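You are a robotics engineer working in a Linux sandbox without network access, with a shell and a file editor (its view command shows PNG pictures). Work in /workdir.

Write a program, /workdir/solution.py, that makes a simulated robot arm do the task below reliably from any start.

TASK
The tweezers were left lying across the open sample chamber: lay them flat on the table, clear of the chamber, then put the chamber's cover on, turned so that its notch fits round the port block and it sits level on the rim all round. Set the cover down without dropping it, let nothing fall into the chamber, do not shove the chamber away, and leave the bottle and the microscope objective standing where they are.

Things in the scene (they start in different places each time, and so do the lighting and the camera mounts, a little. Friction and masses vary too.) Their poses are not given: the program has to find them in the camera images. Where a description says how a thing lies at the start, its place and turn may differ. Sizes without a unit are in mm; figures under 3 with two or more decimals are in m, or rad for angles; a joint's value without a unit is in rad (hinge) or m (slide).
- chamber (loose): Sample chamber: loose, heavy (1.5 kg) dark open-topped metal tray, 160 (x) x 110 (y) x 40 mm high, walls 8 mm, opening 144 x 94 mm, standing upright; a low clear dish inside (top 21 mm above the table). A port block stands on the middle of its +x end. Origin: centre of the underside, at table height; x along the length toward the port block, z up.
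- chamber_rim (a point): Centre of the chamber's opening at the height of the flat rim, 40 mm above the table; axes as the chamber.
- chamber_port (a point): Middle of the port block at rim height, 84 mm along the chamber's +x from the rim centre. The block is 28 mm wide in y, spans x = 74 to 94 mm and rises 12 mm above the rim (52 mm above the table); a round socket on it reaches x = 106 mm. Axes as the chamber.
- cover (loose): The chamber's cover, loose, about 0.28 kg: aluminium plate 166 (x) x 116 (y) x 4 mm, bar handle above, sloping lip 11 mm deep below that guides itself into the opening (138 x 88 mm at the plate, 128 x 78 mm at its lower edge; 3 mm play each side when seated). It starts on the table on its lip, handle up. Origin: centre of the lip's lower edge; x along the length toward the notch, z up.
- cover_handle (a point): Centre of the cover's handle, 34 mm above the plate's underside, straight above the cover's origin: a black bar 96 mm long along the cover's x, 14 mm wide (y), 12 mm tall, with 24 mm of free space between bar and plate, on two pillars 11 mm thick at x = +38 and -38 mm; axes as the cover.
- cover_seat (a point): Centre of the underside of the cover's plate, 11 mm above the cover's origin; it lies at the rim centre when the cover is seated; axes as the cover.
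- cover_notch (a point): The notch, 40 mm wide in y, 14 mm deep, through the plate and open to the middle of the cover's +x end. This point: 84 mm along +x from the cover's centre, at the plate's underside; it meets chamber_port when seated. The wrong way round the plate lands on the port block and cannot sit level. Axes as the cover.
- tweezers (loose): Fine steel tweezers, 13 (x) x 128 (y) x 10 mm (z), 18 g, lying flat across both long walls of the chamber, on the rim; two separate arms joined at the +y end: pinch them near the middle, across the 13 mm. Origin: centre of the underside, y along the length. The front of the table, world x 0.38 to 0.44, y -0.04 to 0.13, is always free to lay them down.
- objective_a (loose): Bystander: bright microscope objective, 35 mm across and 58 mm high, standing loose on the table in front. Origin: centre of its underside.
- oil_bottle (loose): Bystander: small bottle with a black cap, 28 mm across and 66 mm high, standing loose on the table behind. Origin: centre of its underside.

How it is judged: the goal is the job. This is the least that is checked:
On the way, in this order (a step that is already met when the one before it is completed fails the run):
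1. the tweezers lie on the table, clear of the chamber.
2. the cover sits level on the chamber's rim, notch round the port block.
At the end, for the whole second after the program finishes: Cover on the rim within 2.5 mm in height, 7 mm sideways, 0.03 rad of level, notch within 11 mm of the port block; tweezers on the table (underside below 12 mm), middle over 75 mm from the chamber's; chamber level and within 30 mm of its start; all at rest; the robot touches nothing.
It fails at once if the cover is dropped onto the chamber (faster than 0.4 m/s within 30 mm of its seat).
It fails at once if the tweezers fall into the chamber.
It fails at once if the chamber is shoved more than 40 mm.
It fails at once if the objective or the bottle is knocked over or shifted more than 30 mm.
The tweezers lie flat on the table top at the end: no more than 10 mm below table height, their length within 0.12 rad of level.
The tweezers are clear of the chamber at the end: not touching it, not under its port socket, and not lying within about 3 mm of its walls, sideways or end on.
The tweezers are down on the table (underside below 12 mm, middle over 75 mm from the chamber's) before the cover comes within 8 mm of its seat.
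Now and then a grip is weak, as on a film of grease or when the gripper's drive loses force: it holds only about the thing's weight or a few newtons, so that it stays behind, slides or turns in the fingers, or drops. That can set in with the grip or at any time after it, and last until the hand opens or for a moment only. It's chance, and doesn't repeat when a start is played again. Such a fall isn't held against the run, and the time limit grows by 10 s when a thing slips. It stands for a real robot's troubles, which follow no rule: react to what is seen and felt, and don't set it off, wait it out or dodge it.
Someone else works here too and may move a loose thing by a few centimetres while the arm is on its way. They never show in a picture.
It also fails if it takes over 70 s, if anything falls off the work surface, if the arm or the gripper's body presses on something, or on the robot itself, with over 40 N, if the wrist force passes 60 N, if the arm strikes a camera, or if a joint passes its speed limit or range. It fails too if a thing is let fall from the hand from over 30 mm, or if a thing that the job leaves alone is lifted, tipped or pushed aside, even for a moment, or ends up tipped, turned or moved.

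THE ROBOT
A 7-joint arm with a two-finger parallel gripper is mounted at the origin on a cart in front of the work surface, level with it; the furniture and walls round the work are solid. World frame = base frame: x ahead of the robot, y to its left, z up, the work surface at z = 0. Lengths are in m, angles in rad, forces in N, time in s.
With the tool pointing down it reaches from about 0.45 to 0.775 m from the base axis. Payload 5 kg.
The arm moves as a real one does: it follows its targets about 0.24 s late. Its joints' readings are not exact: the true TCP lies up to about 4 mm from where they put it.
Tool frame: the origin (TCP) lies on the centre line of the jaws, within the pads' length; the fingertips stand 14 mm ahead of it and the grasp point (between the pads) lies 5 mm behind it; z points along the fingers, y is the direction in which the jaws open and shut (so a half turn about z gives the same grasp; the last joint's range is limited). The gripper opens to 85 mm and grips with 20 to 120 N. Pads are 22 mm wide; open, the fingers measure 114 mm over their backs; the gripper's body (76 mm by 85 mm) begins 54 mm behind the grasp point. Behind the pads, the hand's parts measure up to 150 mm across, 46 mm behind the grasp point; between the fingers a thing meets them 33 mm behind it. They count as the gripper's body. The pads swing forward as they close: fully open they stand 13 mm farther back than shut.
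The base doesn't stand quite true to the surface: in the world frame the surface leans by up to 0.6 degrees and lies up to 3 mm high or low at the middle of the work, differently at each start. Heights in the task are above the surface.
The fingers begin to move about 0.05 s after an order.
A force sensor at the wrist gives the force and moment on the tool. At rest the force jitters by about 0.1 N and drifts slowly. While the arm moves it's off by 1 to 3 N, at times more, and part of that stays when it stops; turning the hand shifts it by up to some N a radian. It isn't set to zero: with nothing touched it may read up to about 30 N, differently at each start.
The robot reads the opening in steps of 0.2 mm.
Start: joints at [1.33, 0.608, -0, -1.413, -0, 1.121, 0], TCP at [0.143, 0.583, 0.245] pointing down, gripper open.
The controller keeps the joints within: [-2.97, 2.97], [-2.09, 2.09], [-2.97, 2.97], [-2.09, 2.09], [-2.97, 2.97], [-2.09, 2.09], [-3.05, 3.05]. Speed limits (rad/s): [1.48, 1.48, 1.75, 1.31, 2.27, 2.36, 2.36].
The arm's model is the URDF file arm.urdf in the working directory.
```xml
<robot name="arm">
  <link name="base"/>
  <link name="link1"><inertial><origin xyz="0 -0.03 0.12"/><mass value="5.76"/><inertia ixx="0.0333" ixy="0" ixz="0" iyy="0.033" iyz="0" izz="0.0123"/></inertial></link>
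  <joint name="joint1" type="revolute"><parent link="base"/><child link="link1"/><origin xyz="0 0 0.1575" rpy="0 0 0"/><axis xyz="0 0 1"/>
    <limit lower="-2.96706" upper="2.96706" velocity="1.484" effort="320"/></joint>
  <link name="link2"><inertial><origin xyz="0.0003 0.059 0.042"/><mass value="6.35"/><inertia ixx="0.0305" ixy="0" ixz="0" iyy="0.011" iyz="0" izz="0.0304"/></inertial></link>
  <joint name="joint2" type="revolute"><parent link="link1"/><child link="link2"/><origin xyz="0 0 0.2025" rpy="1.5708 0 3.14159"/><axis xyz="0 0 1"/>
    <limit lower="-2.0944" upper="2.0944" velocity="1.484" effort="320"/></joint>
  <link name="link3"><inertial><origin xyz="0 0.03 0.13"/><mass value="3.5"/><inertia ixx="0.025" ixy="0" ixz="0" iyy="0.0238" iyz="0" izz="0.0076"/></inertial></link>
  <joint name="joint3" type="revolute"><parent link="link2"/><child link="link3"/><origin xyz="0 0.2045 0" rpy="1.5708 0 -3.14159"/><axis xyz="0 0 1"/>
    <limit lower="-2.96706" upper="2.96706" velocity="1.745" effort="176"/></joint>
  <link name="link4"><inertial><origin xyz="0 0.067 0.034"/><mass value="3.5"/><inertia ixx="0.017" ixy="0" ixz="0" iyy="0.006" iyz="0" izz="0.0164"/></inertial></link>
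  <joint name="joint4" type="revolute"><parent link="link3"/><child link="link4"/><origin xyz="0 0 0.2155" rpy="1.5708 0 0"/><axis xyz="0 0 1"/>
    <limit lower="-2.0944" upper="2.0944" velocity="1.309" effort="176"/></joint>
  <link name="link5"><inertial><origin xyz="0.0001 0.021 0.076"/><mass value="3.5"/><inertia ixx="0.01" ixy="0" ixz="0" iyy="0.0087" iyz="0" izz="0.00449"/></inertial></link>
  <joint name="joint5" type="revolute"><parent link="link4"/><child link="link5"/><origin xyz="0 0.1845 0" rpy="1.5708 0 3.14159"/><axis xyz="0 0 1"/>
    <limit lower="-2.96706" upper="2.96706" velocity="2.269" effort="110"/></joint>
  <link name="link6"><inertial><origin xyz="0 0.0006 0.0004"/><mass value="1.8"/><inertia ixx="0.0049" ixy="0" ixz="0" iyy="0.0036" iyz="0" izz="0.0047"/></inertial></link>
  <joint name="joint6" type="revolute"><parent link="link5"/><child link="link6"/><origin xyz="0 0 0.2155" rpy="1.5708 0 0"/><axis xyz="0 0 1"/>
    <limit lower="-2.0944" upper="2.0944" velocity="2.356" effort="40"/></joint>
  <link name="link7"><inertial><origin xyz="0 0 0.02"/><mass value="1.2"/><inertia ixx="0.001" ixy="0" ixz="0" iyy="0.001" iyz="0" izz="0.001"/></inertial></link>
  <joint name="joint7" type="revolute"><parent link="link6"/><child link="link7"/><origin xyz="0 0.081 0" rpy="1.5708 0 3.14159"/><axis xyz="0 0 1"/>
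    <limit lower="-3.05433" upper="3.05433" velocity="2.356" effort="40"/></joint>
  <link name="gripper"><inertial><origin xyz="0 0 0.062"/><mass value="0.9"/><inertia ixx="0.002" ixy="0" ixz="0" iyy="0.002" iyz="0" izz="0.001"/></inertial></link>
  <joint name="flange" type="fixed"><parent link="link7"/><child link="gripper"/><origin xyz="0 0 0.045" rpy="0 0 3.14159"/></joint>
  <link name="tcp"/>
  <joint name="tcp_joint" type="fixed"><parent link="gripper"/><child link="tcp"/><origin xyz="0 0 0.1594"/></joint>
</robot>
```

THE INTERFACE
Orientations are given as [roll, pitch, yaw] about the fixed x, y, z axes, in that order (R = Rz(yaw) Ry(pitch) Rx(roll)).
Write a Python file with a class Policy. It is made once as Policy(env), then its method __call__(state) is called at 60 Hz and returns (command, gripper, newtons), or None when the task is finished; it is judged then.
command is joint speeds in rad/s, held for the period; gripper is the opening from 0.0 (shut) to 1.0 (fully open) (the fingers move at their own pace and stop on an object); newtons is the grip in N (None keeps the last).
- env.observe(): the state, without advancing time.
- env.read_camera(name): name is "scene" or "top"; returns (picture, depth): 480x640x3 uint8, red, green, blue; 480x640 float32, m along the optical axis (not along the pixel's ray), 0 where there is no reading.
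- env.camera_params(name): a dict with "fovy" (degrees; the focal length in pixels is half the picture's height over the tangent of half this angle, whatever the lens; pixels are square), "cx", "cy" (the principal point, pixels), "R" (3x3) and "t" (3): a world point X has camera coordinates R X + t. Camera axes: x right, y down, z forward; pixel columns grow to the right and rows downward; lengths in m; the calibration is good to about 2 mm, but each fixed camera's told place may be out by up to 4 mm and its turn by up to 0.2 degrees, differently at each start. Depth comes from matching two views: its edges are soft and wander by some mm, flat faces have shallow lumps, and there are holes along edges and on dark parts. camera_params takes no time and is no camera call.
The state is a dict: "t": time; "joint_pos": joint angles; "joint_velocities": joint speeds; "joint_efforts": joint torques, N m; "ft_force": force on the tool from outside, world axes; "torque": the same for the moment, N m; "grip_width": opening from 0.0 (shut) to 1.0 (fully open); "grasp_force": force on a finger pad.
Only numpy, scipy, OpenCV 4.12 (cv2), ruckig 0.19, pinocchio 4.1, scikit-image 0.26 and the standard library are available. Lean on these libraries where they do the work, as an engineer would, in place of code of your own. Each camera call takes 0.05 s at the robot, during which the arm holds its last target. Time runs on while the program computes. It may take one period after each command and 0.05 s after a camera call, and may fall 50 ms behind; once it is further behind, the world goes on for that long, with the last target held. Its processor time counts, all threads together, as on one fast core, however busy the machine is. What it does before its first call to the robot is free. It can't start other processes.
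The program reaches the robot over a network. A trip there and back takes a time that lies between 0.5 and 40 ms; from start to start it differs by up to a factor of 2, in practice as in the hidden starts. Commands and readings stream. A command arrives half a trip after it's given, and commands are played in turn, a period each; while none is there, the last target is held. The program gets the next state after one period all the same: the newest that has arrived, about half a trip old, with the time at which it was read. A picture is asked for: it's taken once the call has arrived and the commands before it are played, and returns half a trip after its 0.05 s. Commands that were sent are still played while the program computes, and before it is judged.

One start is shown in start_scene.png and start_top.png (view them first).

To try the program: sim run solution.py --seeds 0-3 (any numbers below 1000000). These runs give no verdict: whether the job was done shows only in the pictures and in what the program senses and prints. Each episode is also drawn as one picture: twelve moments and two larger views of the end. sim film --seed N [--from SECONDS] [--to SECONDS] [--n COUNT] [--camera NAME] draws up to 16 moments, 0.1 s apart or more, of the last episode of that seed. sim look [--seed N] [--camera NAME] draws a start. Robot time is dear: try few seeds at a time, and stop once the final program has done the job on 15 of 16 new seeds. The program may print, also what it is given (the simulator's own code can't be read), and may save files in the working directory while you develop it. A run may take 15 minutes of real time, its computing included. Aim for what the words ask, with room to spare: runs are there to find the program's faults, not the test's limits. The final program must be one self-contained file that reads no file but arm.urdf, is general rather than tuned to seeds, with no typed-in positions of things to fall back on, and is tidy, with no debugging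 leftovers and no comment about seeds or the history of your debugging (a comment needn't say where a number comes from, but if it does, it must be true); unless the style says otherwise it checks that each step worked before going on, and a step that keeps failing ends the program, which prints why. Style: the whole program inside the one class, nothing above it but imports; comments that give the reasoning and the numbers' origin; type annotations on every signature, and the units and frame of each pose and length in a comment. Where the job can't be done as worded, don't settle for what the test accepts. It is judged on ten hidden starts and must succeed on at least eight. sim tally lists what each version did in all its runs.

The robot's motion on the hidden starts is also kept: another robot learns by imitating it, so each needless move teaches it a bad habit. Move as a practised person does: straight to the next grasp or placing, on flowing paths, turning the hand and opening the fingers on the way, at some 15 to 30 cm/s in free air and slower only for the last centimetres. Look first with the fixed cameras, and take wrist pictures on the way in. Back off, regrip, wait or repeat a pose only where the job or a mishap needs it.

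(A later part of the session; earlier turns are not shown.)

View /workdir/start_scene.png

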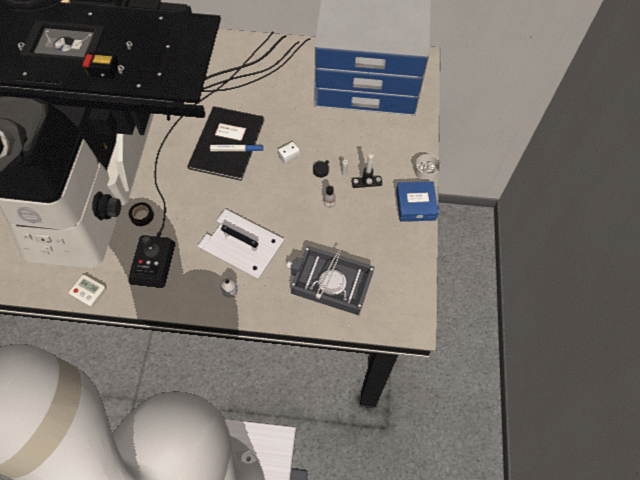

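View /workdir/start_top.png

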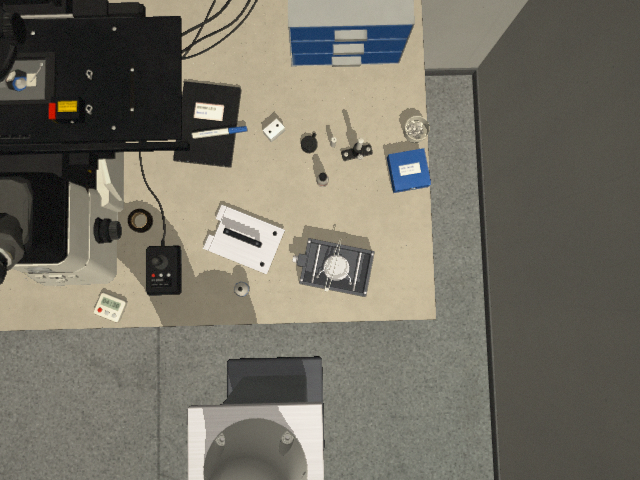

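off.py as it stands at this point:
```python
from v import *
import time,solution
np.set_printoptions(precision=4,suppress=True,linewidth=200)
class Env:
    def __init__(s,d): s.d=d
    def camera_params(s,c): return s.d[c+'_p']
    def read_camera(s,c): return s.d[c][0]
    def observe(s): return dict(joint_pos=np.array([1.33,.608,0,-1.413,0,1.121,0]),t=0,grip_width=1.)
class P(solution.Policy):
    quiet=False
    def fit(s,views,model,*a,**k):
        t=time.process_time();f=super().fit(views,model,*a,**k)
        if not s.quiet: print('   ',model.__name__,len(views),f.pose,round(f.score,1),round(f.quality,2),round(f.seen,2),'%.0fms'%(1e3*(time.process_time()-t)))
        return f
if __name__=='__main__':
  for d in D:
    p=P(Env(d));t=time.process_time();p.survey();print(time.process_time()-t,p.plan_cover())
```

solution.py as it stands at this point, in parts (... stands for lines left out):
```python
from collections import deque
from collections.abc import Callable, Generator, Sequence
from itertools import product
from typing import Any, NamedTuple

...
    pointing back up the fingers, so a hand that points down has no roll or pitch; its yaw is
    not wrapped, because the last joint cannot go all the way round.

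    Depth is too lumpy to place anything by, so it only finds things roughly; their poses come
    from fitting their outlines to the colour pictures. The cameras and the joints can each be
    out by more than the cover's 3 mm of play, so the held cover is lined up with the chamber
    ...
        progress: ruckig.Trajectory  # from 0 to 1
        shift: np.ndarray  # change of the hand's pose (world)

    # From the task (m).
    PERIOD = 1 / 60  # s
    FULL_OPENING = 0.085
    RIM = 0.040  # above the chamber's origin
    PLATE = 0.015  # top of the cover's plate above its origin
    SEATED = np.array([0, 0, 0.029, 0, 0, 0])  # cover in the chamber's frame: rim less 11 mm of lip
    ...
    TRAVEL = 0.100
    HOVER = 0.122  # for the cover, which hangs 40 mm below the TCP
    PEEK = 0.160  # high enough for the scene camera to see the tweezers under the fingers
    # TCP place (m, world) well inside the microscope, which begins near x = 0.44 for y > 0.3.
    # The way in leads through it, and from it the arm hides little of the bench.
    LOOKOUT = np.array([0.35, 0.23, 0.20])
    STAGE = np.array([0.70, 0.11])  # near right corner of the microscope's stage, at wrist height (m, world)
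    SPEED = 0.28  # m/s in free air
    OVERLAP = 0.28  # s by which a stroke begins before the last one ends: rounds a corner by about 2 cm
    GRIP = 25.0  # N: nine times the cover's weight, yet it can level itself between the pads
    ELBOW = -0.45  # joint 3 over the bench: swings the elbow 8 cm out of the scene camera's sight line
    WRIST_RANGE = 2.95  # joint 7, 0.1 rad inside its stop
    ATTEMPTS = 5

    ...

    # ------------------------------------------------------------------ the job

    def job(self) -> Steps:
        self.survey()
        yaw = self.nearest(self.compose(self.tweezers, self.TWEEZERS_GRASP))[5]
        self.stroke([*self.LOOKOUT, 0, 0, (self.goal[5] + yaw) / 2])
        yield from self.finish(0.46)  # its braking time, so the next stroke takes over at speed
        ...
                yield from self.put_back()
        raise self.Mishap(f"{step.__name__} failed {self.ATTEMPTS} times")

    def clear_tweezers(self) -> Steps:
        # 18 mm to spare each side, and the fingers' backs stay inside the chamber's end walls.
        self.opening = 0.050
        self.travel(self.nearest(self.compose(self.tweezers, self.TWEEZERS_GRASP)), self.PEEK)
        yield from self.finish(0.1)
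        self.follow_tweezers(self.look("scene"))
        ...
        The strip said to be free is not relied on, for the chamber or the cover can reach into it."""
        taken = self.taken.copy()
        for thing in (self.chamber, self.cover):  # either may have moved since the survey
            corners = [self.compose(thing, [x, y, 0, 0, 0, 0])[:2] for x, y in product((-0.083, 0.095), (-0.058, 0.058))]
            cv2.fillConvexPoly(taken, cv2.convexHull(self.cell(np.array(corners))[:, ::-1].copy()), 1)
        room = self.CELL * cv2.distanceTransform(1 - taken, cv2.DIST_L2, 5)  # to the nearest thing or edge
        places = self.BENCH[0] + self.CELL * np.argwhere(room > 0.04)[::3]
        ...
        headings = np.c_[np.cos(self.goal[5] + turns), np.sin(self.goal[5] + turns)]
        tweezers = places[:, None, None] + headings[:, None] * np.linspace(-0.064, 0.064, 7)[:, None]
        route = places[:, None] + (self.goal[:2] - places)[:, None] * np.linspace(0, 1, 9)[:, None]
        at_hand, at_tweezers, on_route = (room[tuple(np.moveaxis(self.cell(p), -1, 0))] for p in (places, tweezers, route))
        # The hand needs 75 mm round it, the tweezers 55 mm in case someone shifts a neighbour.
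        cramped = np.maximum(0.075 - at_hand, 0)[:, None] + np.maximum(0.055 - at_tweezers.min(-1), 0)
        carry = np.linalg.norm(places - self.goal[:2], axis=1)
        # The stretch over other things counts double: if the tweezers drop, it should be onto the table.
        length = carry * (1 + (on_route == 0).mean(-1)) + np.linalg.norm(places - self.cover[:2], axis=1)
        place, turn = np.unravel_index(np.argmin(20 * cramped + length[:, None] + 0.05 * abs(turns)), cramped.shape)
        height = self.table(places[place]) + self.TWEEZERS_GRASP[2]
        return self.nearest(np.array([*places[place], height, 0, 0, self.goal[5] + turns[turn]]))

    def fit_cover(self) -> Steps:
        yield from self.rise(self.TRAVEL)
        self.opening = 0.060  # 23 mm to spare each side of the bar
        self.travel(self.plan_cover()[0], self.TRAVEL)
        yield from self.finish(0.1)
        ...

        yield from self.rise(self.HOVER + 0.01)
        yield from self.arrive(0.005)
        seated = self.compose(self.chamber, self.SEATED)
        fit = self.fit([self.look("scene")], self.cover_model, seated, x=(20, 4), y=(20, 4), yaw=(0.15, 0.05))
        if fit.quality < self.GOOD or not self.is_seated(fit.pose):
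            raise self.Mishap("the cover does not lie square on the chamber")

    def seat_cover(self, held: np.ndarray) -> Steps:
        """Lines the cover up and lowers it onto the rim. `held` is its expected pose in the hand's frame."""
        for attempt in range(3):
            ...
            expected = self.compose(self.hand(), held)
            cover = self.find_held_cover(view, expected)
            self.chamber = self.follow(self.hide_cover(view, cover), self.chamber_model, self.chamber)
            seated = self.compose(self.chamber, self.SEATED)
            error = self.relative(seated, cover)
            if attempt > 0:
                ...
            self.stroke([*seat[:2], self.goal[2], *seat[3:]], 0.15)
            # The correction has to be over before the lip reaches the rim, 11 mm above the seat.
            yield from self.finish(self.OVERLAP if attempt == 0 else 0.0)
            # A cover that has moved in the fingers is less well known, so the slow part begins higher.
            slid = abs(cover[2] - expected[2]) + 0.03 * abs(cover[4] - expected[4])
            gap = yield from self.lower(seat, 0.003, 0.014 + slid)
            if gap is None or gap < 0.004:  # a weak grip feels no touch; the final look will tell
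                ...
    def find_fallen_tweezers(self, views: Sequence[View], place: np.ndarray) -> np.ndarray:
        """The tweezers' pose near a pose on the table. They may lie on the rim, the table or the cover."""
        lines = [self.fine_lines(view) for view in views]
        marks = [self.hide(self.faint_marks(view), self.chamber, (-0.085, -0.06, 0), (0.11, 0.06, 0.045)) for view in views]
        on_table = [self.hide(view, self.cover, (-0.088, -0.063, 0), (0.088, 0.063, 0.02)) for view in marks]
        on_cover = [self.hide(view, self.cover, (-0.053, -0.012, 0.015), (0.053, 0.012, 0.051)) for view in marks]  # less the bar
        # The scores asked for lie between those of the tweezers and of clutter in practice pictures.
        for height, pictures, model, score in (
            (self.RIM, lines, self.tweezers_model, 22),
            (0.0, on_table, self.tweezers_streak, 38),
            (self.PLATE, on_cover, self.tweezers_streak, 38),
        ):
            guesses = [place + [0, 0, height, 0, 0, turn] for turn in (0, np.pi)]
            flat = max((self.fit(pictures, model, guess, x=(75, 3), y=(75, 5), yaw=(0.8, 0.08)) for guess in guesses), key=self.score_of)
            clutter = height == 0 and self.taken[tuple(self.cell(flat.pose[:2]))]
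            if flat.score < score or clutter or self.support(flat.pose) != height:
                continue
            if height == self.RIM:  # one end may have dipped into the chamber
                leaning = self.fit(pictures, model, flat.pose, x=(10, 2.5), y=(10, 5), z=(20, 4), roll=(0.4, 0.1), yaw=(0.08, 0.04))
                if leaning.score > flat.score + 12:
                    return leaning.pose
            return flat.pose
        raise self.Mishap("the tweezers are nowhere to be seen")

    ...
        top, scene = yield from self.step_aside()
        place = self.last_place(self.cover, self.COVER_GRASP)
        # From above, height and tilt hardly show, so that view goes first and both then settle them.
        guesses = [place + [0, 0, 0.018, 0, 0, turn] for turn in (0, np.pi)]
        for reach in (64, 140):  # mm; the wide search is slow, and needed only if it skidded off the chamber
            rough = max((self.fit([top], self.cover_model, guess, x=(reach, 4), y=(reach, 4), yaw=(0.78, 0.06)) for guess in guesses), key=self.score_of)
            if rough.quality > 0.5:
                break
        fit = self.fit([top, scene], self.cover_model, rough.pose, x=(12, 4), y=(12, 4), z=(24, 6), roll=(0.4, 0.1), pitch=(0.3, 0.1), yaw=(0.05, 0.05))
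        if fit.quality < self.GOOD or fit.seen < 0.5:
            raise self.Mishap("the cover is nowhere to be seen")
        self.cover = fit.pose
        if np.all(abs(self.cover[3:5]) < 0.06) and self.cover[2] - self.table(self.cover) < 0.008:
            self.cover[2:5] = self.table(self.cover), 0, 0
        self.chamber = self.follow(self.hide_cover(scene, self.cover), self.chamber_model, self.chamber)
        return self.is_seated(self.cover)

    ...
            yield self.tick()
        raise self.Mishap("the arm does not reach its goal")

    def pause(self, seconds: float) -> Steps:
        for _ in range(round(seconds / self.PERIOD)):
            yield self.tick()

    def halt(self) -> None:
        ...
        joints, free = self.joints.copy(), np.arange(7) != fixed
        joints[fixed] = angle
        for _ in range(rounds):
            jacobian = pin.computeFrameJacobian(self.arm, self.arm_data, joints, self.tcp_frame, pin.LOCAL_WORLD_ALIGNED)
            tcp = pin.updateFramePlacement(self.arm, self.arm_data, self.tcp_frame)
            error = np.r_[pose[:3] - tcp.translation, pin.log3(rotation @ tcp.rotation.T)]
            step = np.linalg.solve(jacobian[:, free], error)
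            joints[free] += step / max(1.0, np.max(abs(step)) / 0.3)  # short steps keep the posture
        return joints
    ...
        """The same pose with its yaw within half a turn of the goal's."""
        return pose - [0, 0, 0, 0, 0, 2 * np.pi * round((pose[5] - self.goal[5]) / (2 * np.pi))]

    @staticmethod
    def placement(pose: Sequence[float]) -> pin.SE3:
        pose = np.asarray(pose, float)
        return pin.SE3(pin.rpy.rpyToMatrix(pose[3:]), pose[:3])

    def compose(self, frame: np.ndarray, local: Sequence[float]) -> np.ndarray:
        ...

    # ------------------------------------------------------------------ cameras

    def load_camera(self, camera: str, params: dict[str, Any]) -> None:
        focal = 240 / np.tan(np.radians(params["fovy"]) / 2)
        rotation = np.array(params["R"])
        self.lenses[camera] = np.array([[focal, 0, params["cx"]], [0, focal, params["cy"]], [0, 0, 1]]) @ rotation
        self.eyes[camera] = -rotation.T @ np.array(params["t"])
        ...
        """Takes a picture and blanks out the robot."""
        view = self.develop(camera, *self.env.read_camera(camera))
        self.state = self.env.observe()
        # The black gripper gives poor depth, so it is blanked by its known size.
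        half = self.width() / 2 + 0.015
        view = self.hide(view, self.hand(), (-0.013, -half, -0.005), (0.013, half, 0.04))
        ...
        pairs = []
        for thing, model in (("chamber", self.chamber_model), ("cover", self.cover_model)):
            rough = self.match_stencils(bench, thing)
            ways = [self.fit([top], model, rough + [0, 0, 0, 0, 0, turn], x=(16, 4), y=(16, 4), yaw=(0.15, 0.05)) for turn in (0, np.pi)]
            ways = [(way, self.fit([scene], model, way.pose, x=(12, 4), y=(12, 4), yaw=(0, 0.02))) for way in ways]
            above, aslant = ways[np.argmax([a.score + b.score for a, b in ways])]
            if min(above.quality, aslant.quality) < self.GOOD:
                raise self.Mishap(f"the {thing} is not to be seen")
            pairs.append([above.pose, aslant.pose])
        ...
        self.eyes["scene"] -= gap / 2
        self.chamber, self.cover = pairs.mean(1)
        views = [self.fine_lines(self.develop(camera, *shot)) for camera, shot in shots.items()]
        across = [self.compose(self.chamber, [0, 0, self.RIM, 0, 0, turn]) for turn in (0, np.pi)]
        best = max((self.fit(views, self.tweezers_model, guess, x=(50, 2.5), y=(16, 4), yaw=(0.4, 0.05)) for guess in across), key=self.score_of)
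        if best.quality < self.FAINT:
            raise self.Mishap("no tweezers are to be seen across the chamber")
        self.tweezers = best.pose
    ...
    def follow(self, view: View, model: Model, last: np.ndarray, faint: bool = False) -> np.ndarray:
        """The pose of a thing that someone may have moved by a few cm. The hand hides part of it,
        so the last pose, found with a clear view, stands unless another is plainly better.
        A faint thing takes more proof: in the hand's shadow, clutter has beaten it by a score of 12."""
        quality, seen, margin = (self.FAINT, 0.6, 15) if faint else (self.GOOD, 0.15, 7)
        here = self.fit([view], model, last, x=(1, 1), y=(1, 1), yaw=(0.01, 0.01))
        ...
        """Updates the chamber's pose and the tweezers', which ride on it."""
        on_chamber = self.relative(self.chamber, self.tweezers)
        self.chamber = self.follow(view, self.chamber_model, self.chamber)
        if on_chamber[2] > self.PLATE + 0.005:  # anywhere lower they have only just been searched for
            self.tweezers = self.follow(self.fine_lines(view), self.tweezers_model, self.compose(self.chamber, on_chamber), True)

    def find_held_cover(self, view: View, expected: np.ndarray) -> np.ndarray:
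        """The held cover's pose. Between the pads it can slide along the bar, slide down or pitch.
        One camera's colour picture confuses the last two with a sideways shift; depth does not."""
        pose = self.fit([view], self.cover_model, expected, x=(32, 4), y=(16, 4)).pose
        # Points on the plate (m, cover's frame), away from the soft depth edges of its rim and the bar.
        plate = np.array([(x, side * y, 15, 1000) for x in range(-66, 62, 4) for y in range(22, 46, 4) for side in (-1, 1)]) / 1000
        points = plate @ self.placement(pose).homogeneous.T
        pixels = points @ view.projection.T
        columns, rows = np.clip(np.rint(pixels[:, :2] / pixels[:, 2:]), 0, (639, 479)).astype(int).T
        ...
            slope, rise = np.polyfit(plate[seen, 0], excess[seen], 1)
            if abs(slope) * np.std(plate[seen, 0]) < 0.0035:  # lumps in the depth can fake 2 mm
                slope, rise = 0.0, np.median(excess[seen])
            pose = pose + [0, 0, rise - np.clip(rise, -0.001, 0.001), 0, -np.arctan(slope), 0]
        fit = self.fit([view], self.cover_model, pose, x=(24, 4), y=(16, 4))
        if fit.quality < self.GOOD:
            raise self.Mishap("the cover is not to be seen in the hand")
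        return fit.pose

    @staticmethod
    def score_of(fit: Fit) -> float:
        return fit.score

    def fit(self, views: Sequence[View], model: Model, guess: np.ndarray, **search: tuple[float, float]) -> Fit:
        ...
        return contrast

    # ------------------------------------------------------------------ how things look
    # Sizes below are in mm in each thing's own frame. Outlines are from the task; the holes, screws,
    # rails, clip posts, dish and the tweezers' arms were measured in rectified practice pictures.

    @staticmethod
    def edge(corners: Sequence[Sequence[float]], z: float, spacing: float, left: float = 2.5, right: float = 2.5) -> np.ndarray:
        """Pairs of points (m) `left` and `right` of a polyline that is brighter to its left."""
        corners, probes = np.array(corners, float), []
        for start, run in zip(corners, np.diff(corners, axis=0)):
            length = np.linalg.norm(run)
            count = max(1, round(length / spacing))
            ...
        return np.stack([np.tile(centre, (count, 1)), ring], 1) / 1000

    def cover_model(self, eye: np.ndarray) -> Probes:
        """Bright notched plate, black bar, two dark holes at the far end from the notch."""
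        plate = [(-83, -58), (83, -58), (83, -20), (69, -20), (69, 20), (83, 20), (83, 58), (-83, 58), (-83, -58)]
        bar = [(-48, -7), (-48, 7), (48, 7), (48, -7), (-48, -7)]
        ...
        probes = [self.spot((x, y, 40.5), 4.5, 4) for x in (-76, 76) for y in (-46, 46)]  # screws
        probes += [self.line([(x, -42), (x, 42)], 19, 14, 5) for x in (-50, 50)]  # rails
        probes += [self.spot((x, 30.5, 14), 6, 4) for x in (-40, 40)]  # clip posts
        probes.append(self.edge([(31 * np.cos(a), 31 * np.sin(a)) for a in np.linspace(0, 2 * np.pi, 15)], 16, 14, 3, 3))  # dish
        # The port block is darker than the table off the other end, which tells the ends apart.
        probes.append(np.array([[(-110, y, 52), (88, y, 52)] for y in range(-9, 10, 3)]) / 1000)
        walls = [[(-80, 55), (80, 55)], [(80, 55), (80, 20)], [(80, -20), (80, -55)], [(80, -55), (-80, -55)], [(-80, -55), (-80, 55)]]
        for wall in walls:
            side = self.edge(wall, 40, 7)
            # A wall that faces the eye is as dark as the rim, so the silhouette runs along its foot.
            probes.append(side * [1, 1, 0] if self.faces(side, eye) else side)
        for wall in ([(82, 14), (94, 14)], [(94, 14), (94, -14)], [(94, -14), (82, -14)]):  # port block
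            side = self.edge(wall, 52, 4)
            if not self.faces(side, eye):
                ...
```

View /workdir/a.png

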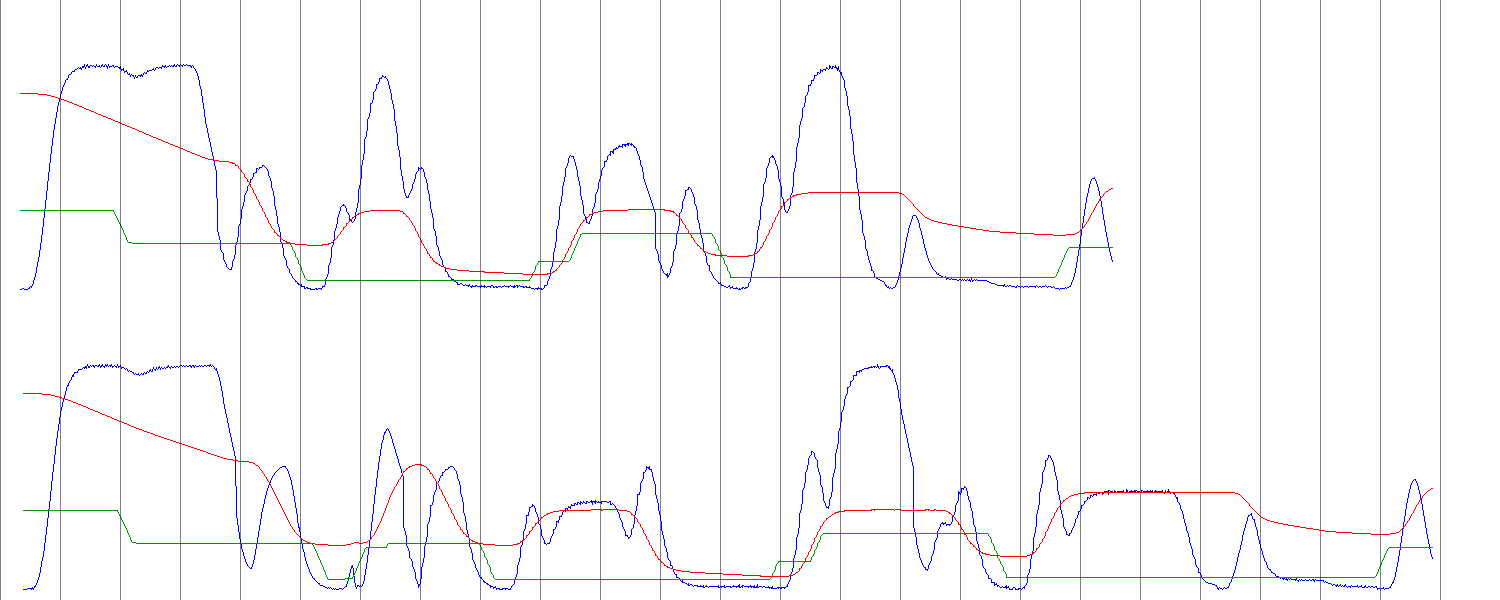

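```bash
cd /workdir; python - <<'E'
exec(open('ed.py').read())
between("    Depth is too lumpy","    \"\"\"\n\n    Command",'''    Depth is too lumpy to place anything by, so it only finds things roughly and shows whether the
    cover has slid in the fingers; poses come from fitting outlines to the colour pictures. The
    cameras and the joints can each be out by more than the cover's 3 mm of play, so the held cover
    is lined up with the chamber in one camera's view, where those errors cancel. Things are set
    down by touch. Each piece of the job is a generator that yields one command per period.
''')
R("    # From the task (m).\n    PERIOD = 1 / 60  # s\n","    PERIOD = 1 / 60  # s\n    # Sizes from the task (m).\n")
R("""    STAGE = np.array([0.70, 0.11])  # near right corner of the microscope's stage, at wrist height (m, world)
""","""    STAGE = np.array([0.70, 0.11])  # near right corner of its stage, at wrist height (m, world)
""")
R("well inside the microscope, which begins near x = 0.44 for y > 0.3.","well short of the microscope, which the depth shows from x = 0.44 for y > 0.3.")
R("ELBOW = -0.45  # joint 3 over the bench: swings the elbow 8 cm out of the scene camera's sight line","ELBOW = -0.45  # rad, joint 3: swings the elbow 8 cm further out of the scene camera's sight line")
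R("# joint 7, 0.1 rad inside","# rad, joint 7: 0.1 inside")
R("""    def clear_tweezers(self) -> Steps:
""",'''    def clear_tweezers(self) -> Steps:
        """Picks the tweezers up and lays them down. Still holding them when they touch at the
        table's height, on a spot seen to be bare, is the proof that it worked."""
''')
R("""    def fit_cover(self) -> Steps:
""",'''    def fit_cover(self) -> Steps:
        """Picks the cover up, seats it, lifts the hand clear and looks at the result."""
''')
R("""        seated = self.compose(self.chamber, self.SEATED)
        fit = self.fit([self.look("scene")], self.cover_model, seated, x""","""        self.cover = self.compose(self.chamber, self.SEATED)
        fit = self.fit([self.look("scene")], self.cover_model, self.cover, x""")
R("""            corners = [self.compose(thing, [x, y, 0, 0, 0, 0])[:2] for x, y in product((-0.083, 0.095), (-0.058, 0.058))]
""","""            footprint = product((-0.083, 0.095), (-0.058, 0.058))  # m, its frame: holds plate or port block
            corners = [self.compose(thing, [x, y, 0, 0, 0, 0])[:2] for x, y in footprint]
""")
R("""        at_hand, at_tweezers, on_route = (room[tuple(np.moveaxis(self.cell(p), -1, 0))] for p in (places, tweezers, route))
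""","""        at_hand, at_tweezers, on_route = (
            room[tuple(np.moveaxis(self.cell(points), -1, 0))] for points in (places, tweezers, route)
        )
""")
R("""        place, turn = np.unravel_index(np.argmin(20 * cramped + length[:, None] + 0.05 * abs(turns)), cramped.shape)
""","""        cost = 20 * cramped + length[:, None] + 0.05 * abs(turns)  # room first, then a short way, little turning
        place, turn = np.unravel_index(np.argmin(cost), cost.shape)
""")
R("""            guesses = [place + [0, 0, height, 0, 0, turn] for turn in (0, np.pi)]
            flat = max((self.fit(pictures, model, guess, x=(75, 3), y=(75, 5), yaw=(0.8, 0.08)) for guess in guesses), key=self.score_of)
""","""            guess = place + [0, 0, height, 0, 0, 0]
            flat = self.fit_both_ways(pictures, model, guess, x=(75, 3), y=(75, 5), yaw=(0.8, 0.08))
""")
R("""                leaning = self.fit(pictures, model, flat.pose, x=(10, 2.5), y=(10, 5), z=(20, 4), roll=(0.4, 0.1), yaw=(0.08, 0.04))
""","""                leaning = self.fit(
                    pictures, model, flat.pose, x=(10, 2.5), y=(10, 5), z=(20, 4), roll=(0.4, 0.1), yaw=(0.08, 0.04)
                )
""")
R("""        guesses = [place + [0, 0, 0.018, 0, 0, turn] for turn in (0, np.pi)]
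""","""        guess = place + [0, 0, 0.018, 0, 0, 0]  # about midway between table and rim
""")
R("max((self.fit([top], self.cover_model, guess, x=(reach, 4), y=(reach, 4), yaw=(0.78, 0.06)) for guess in guesses), key=self.score_of)","self.fit_both_ways([top], self.cover_model, guess, x=(reach, 4), y=(reach, 4), yaw=(0.78, 0.06))")
R("""        fit = self.fit([top, scene], self.cover_model, rough.pose, x=(12, 4), y=(12, 4), z=(24, 6), roll=(0.4, 0.1), pitch=(0.3, 0.1), yaw=(0.05, 0.05))
""","""        fit = self.fit(
            [top, scene], self.cover_model, rough.pose,
            x=(12, 4), y=(12, 4), z=(24, 6), roll=(0.4, 0.1), pitch=(0.3, 0.1), yaw=(0.05, 0.05),
        )
""")
R("self.cover[2:5] = self.table(self.cover), 0, 0\n","self.cover[2:5] = self.table(self.cover), 0, 0  # flat on the table, to within the fit's error\n")
between("        across = [self.compose(self.chamber","        if best.quality < self.FAINT","""        across = self.compose(self.chamber, [0, 0, self.RIM, 0, 0, 0])
        best = self.fit_both_ways(views, self.tweezers_model, across, x=(50, 2.5), y=(16, 4), yaw=(0.4, 0.05))
""")
between("            ways = [self.fit([top]","            if min(above","""            ways = []
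            for turn in (0, np.pi):
                above = self.fit([top], model, rough + [0, 0, 0, 0, 0, turn], x=(16, 4), y=(16, 4), yaw=(0.15, 0.05))
                ways.append((above, self.fit([scene], model, above.pose, x=(12, 4), y=(12, 4), yaw=(0, 0.02))))
            above, aslant = ways[np.argmax([a.score + b.score for a, b in ways])]
""")
R("""    @staticmethod
    def score_of(fit: Fit) -> float:
        return fit.score
""",'''    def fit_both_ways(
        self, views: Sequence[View], model: Model, guess: np.ndarray, **search: tuple[float, float]
    ) -> Fit:
        """The better of the fits round a level pose and round that pose turned end for end."""
        one, other = (self.fit(views, model, guess + [0, 0, 0, 0, 0, turn], **search) for turn in (0, np.pi))
        return one if one.score >= other.score else other
''')
R("in the hand's shadow, clutter has beaten it by a score of 12.","in the hand's shadow, clutter can outscore it by 10 or more.")
R("""        if on_chamber[2] > self.PLATE + 0.005:  # anywhere lower they have only just been searched for
            self.tweezers = self.follow(self.fine_lines(view), self.tweezers_model, self.compose(self.chamber, on_chamber), True)
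""","""        if on_chamber[2] > self.PLATE + 0.005:  # anywhere lower they have only just been searched for
            carried = self.compose(self.chamber, on_chamber)
            self.tweezers = self.follow(self.fine_lines(view), self.tweezers_model, carried, faint=True)
""")
R("""        plate = np.array([(x, side * y, 15, 1000) for x in range(-66, 62, 4) for y in range(22, 46, 4) for side in (-1, 1)]) / 1000
""","""        grid = product(np.arange(-0.066, 0.06, 0.004), np.arange(0.022, 0.044, 0.004), (-1, 1))
        plate = np.array([(x, side * y, self.PLATE, 1) for x, y, side in grid])
""")
R("            pose = pose + [0, 0, rise - np.clip(rise, -0.001, 0.001), 0, -np.arctan(slope), 0]\n","""            rise -= np.clip(rise, -0.001, 0.001)  # the first mm is mostly noise
            pose = pose + [0, 0, rise, 0, -np.arctan(slope), 0]
""")
R("""    def edge(corners: Sequence[Sequence[float]], z: float, spacing: float, left: float = 2.5, right: float = 2.5) -> np.ndarray:
""","""    def edge(
        corners: Sequence[Sequence[float]], z: float, spacing: float, left: float = 2.5, right: float = 2.5
    ) -> np.ndarray:
""")
R("""        probes.append(self.edge([(31 * np.cos(a), 31 * np.sin(a)) for a in np.linspace(0, 2 * np.pi, 15)], 16, 14, 3, 3))  # dish
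""","""        dish = [(31 * np.cos(angle), 31 * np.sin(angle)) for angle in np.linspace(0, 2 * np.pi, 15)]
        probes.append(self.edge(dish, 16, 14, 3, 3))
""")
R("""        walls = [[(-80, 55), (80, 55)], [(80, 55), (80, 20)], [(80, -20), (80, -55)], [(80, -55), (-80, -55)], [(-80, -55), (-80, 55)]]
        for wall in walls:
""","""        for wall in pairwise([(80, -20), (80, -55), (-80, -55), (-80, 55), (80, 55), (80, 20)]):
""")
R("for wall in ([(82, 14), (94, 14)], [(94, 14), (94, -14)], [(94, -14), (82, -14)]):","for wall in pairwise([(82, 14), (94, 14), (94, -14), (82, -14)]):")
R("import product","import pairwise, product")
R("""        on_cover = [self.hide(view, self.cover, (-0.053, -0.012, 0.015), (0.053, 0.012, 0.051)) for view in marks]  # less the bar
""","""        on_cover = [self.hide(view, self.cover, (-0.053, -0.012, 0.015), (0.053, 0.012, 0.051)) for view in marks]
""")
R("""        marks = [self.hide(self.faint_marks(view), self.chamber, (-0.085, -0.06, 0), (0.11, 0.06, 0.045)) for view in views]
""","""        # The chamber, the cover and its bar leave marks too: boxes (m, their frames) blank them out.
        marks = [self.faint_marks(view) for view in views]
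        marks = [self.hide(view, self.chamber, (-0.085, -0.06, 0), (0.11, 0.06, 0.045)) for view in marks]
""")
R("""            jacobian = pin.computeFrameJacobian(self.arm, self.arm_data, joints, self.tcp_frame, pin.LOCAL_WORLD_ALIGNED)
""","""            jacobian = pin.computeFrameJacobian(
                self.arm, self.arm_data, joints, self.tcp_frame, pin.LOCAL_WORLD_ALIGNED
            )
""")
R("the holes, screws,","the dots, screws,");R("two dark holes","two dark dots");R("holes = [","dots = [");R("*holes","*dots")
R("blanked by its known size.","blanked by boxes (m, hand's frame) round fingers and links.")
R("    def placement(pose: Sequence[float]) -> pin.SE3:\n",'    def placement(pose: Sequence[float]) -> pin.SE3:\n        """A pose as a rigid transform."""\n')
R("""    def load_camera(self, camera: str, params: dict[str, Any]) -> None:
""",'''    def load_camera(self, camera: str, params: dict[str, Any]) -> None:
        """Keeps a camera's lens (3x3, world directions to pixels), eye (m, world) and rays."""
''')
R("""    def pause(self, seconds: float) -> Steps:
""",'''    def pause(self, seconds: float) -> Steps:
        """Starts nothing new for a time (s)."""
''')
R("""    def job(self) -> Steps:
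""",'''    def job(self) -> Steps:
        """Looks while the arm is out of the way, swings in past the microscope and does the two steps."""
''')
R("            # A cover that has moved in the fingers is less well known, so the slow part begins higher.\n","            # It slows 2 mm above the port block, and earlier if the cover has moved in the fingers.\n")
save()
E
awk 'length>120{print FILENAME": "FNR": "length}' solution.py; pyflakes solution.py; sed -n 262,480p solution.py
cat > kin.py <<'E'
from off import *
rng=np.random.default_rng(0);p=P(Env(D[0]));worst=[];n=0
for k in range(3000):
    p.strokes=[];p.goal=np.array([.55,-.1,.1,0,0,rng.uniform(-2.5,2)]);p.joints=np.array([0,.7,-.45,-1.4,.4,1,-p.goal[5]]);p.joints=p.solve(p.goal,2,p.elbow(p.goal),20)
    p.cover=np.array([rng.uniform(.45,.62),rng.uniform(-.35,.1),0,0,0,rng.uniform(-3.2,3.2)]);p.chamber=np.array([rng.uniform(.45,.62),rng.uniform(-.35,.1),0,0,0,rng.uniform(-.2,1.9)])
    g,s=p.plan_cover();assert abs(p.relative(g,p.cover)-p.relative(s,p.compose(p.chamber,p.SEATED)))[:5].max()<1e-6 and np.cos(p.relative(g,p.cover)[5]-p.relative(s,p.compose(p.chamber,p.SEATED))[5])>.999
    if p.wrist_cost(g[None])[0]+p.wrist_cost(s[None])[0]>5 or k<10:
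        e=0;q=0;n+=1
        for t in(g,s):
            p.travel(t,.12)
            for _ in p.finish(0):
                p.state['joint_pos']=p.joints;e=max(e,abs(p.hand()-p.target())[:3].max());q=max(q,abs(p.joints[6]))
        worst.append((e,q,p.joints[2],p.distance()))
print(n);print(np.array(worst))
E
python kin.py
```

```text
                self.stroke(self.goal + [0, 0, 0.004, 0, 0, 0])  # off the rim or the port block
                yield from self.finish(0.1)
            # Aimed 1 mm short in x: that way the lip has 8 mm to spare, the other way the notch has 5.
            seat = self.compose(self.compose(seated, [-0.001, 0, 0, 0, 0, 0]), self.relative(cover, self.hand()))
            self.stroke([*seat[:2], self.goal[2], *seat[3:]], 0.15)
            # The correction has to be over before the lip reaches the rim, 11 mm above the seat.
            yield from self.finish(self.OVERLAP if attempt == 0 else 0.0)
            # It slows 2 mm above the port block, and earlier if the cover has moved in the fingers.
            slid = abs(cover[2] - expected[2]) + 0.03 * abs(cover[4] - expected[4])
            gap = yield from self.lower(seat, 0.003, 0.014 + slid)
            if gap is None or gap < 0.004:  # a weak grip feels no touch; the final look will tell
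                return
            yield from self.pause(0.2)  # to stand still for the next picture
        raise self.Mishap("the cover does not go down onto the rim")

    def is_seated(self, cover: np.ndarray) -> bool:
        """Seated, the cover is within 3 mm and 0.05 rad; the rest of the margin is for the fit."""
        error = self.relative(self.compose(self.chamber, self.SEATED), cover)
        return bool(np.all(abs(error) < [0.005, 0.005, 0.005, 0.06, 0.06, 0.07]))

    def plan_cover(self) -> tuple[np.ndarray, np.ndarray]:
        """Hand poses to grasp and to seat the cover, with the least turning that joint 7 allows."""
        grasps = self.half_turns(self.compose(self.cover, self.COVER_GRASP))
        seats = self.half_turns(self.compose(self.compose(self.chamber, self.SEATED), self.COVER_GRASP))
        turning = abs(grasps[:, 5] - self.goal[5])[:, None] + abs(seats[:, 5] - grasps[:, 5, None])
        cost = turning + self.wrist_cost(grasps)[:, None] + self.wrist_cost(seats)
        # An odd number of half turns between the two would put the notch at the wrong end.
        cost[np.indices(cost.shape).sum(0) % 2 == 1] = np.inf
        first, second = np.unravel_index(np.argmin(cost), cost.shape)
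        return grasps[first], seats[second]

    # ------------------------------------------------------------------ after a mishap

    def put_back(self) -> Steps:
        """Sets anything still held down where it came from, feeling for it from 2 cm up."""
        if self.holding:
            try:
                yield from self.rise(self.HOVER)
                self.travel(self.picked_at, self.goal[2])
                yield from self.finish()
                yield from self.lower(self.picked_at, 0.003, 0.020)
            except self.Mishap as mishap:
                print(f"While putting it back: {mishap}.")
                self.goal, self.strokes = self.target(), []
            yield from self.release(0.045)

    def left_behind(self) -> bool:
        """Whether the thing got away during the lift, and so should lie much as it did."""
        if self.let_go_at is None or np.linalg.norm(self.let_go_at[:2] - self.picked_at[:2]) > 0.01:
            return False
        self.let_go_at = None  # good for one try; if that fails as well, it takes a proper look
        return True

    def last_place(self, thing: np.ndarray, grasp: np.ndarray) -> np.ndarray:
        """Where to look for a thing (pose, on the table): below where the hand lost it, else where it was."""
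        if self.let_go_at is not None:
            thing = self.let_go_at - grasp
        return np.array([*thing[:2], self.table(thing), 0, 0, thing[5]])

    def step_aside(self) -> Steps:
        """Clears both cameras' sight of the bench and returns their views, top first."""
        yield from self.rise(self.HOVER)
        self.travel(self.nearest(np.array([*self.LOOKOUT, 0, 0, self.goal[5]])), self.LOOKOUT[2])
        yield from self.arrive(0.02)
        return [self.look(camera) for camera in ("top", "scene")]

    def relocate_tweezers(self) -> Steps:
        """Finds the tweezers again; returns whether they already lie flat and clear of everything."""
        if self.left_behind():
            yield from self.rise(self.PEEK)
            return False
        views = yield from self.step_aside()
        self.chamber = self.follow(views[0], self.chamber_model, self.chamber)
        self.cover = self.follow(views[0], self.cover_model, self.cover)
        self.tweezers = self.find_fallen_tweezers(views, self.last_place(self.tweezers, self.TWEEZERS_GRASP))
        along = [self.compose(self.tweezers, [0, y, 0, 0, 0, 0]) for y in np.linspace(-0.064, 0.064, 9)]
        apart = np.linalg.norm(self.tweezers[:2] - self.chamber[:2]) > 0.078  # 75 mm are asked for
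        return apart and all(self.support(point, 0.012) == 0 for point in along)  # half their width and 5 mm

    def find_fallen_tweezers(self, views: Sequence[View], place: np.ndarray) -> np.ndarray:
        """The tweezers' pose near a pose on the table. They may lie on the rim, the table or the cover."""
        lines = [self.fine_lines(view) for view in views]
        # The chamber, the cover and its bar leave marks too: boxes (m, their frames) blank them out.
        marks = [self.faint_marks(view) for view in views]
        marks = [self.hide(view, self.chamber, (-0.085, -0.06, 0), (0.11, 0.06, 0.045)) for view in marks]
        on_table = [self.hide(view, self.cover, (-0.088, -0.063, 0), (0.088, 0.063, 0.02)) for view in marks]
        on_cover = [self.hide(view, self.cover, (-0.053, -0.012, 0.015), (0.053, 0.012, 0.051)) for view in marks]
        # The scores asked for lie between those of the tweezers and of clutter in practice pictures.
        for height, pictures, model, score in (
            (self.RIM, lines, self.tweezers_model, 22),
            (0.0, on_table, self.tweezers_streak, 38),
            (self.PLATE, on_cover, self.tweezers_streak, 38),
        ):
            guess = place + [0, 0, height, 0, 0, 0]
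            flat = self.fit_both_ways(pictures, model, guess, x=(75, 3), y=(75, 5), yaw=(0.8, 0.08))
            clutter = height == 0 and self.taken[tuple(self.cell(flat.pose[:2]))]
            if flat.score < score or clutter or self.support(flat.pose) != height:
                continue
            if height == self.RIM:  # one end may have dipped into the chamber
                leaning = self.fit(
                    pictures, model, flat.pose, x=(10, 2.5), y=(10, 5), z=(20, 4), roll=(0.4, 0.1), yaw=(0.08, 0.04)
                )
                if leaning.score > flat.score + 12:
                    return leaning.pose
            return flat.pose
        raise self.Mishap("the tweezers are nowhere to be seen")

    def support(self, pose: np.ndarray, margin: float = 0.0) -> float:
        """Height above the table (m) of what lies under a pose, or within `margin` (m) of it."""
        x, y = self.relative(self.chamber, pose)[:2]
        on_socket = 0 < x < 0.106 + margin and abs(y) < 0.014 + margin
        if on_socket or (abs(x) < 0.080 + margin and abs(y) < 0.055 + margin):
            return self.RIM
        x, y = self.relative(self.cover, pose)[:2]
        return self.PLATE if abs(x) < 0.083 and abs(y) < 0.058 else 0.0

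    def relocate_cover(self) -> Steps:
        """Finds the cover again, tilted or not; returns whether it is seated."""
        if self.left_behind():
            return False
        top, scene = yield from self.step_aside()
        place = self.last_place(self.cover, self.COVER_GRASP)
        # From above, height and tilt hardly show, so that view goes first and both then settle them.
        guess = place + [0, 0, 0.018, 0, 0, 0]  # about midway between table and rim
        for reach in (64, 140):  # mm; the wide search is slow, and needed only if it skidded off the chamber
            rough = self.fit_both_ways([top], self.cover_model, guess, x=(reach, 4), y=(reach, 4), yaw=(0.78, 0.06))
            if rough.quality > 0.5:
                break
        fit = self.fit(
            [top, scene], self.cover_model, rough.pose,
            x=(12, 4), y=(12, 4), z=(24, 6), roll=(0.4, 0.1), pitch=(0.3, 0.1), yaw=(0.05, 0.05),
        )
        if fit.quality < self.GOOD or fit.seen < 0.5:
            raise self.Mishap("the cover is nowhere to be seen")
        self.cover = fit.pose
        if np.all(abs(self.cover[3:5]) < 0.06) and self.cover[2] - self.table(self.cover) < 0.008:
            self.cover[2:5] = self.table(self.cover), 0, 0  # flat on the table, to within the fit's error
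        self.chamber = self.follow(self.hide_cover(scene, self.cover), self.chamber_model, self.chamber)
        return self.is_seated(self.cover)

    # ------------------------------------------------------------------ hand

    def width(self) -> float:
        """Between the pads (m)."""
        return self.state["grip_width"] * self.FULL_OPENING

    def pick(self, pose: np.ndarray, name: str, height: float) -> Steps:
        """Grasps the thing at a hand pose and starts lifting it to a TCP height (m, world)."""
        yield from self.reach(pose, name)
        self.picked_at = pose
        for _ in range(3):
            yield from self.close(name)
            self.travel(pose, height)
            while self.remaining() > self.OVERLAP and not self.slack():
                yield self.tick()
            if not self.slack():
                return
            print(f"At {self.state['t']:.1f} s the grip on the {name} went slack; gripping again.")
            self.halt()
            yield from self.release(0.030)
            self.stroke(pose, 0.05)
            yield from self.arrive(0.002)
        raise self.Mishap(f"the grip on the {name} keeps going slack")

    def reach(self, pose: np.ndarray, name: str) -> Steps:
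        """Goes down to a hand pose with the fingers open, sideways corrections first."""
        self.travel(pose, self.goal[2])
        yield from self.finish(self.OVERLAP)
        self.stroke(pose, 0.16)
        for _ in range(round((self.remaining() + 1.0) / self.PERIOD)):
            if self.distance() < 0.005:  # the rest is covered while the fingers close
                return
            if self.touches(5.0):
                self.halt()
                raise self.Mishap(f"the fingers struck something on the way to the {name}")
            yield self.tick()
        raise self.Mishap(f"the hand does not reach the {name}")

    def close(self, name: str) -> Steps:
        """Closes the fingers until they stand still, and checks that the thing is between them."""
        self.opening, self.let_go_at = 0.0, None
        widths = deque([1.0], maxlen=5)
        for _ in range(60):
            yield self.tick()
            widths.append(self.width())
            if widths[-1] < 0.020 and np.ptp(widths) < 0.0003:
                break
        # Squeezed, the tweezers read about 11 mm and the cover's bar 13 mm.
        if not 0.006 < self.width() < 0.017:
            self.opening = 0.045
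            raise self.Mishap(f"the fingers closed to {1000 * self.width():.0f} mm instead of on the {name}")
        self.holding = True

    def slack(self) -> bool:
        """Whether the grip has lost its force while the load is still low enough to let go of.
        Higher up a slack grip is kept, as it may yet hold."""
        return self.state["grasp_force"] < 0.15 * self.GRIP and self.hand()[2] - self.picked_at[2] < 0.002

    def release(self, opening: float) -> Steps:
        """Opens the fingers to the given width (m) and waits until they are free of the thing."""
        self.holding, self.opening, self.let_go_at = False, opening, self.hand()
        for _ in range(40):
            if self.width() > 0.020:
                return
            yield self.tick()

    def touches(self, force: float) -> bool:
        """Whether the upward force has grown by `force` (N) in the last 0.2 s. So short a span
        takes out the sensor's offset, its drift and the weight of the load."""
        forces, heights = np.array(self.felt).T
        # Braking from a fast descent also shows as a rising force, up to about 2 N.
        speed = abs(heights[-1] - heights[0]) / (len(heights) * self.PERIOD)
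        return bool(forces[-1] - forces[:4].mean() > force + 40 * max(speed - 0.005, 0))

    def lower(self, pose: np.ndarray, firm: float, soft: float = 0.0, touch: float = 1.2) -> Steps:
        """Goes down toward a hand pose until the force rises by `touch` (N). Returns how far above
        the pose that was (m), or None if there was no touch down to 6 mm below it.

        A square landing builds up some 100 N per mm and the arm takes 0.1 s to react, so it creeps
11
[[ 0.      1.8849 -0.45    0.    ]
 [ 0.      2.1939 -0.45    0.    ]
 [ 0.      1.2826 -0.45    0.    ]
 [ 0.      2.004  -0.4464  0.    ]
 [ 0.      1.2752 -0.45    0.    ]
 [ 0.      2.176  -0.45    0.    ]
 [ 0.      2.7083 -0.45    0.    ]
 [ 0.      2.3041 -0.45    0.    ]
 [ 0.      2.3952 -0.45    0.    ]
 [ 0.      1.5147 -0.45    0.    ]
 [ 0.      2.95   -0.5559  0.    ]]
```

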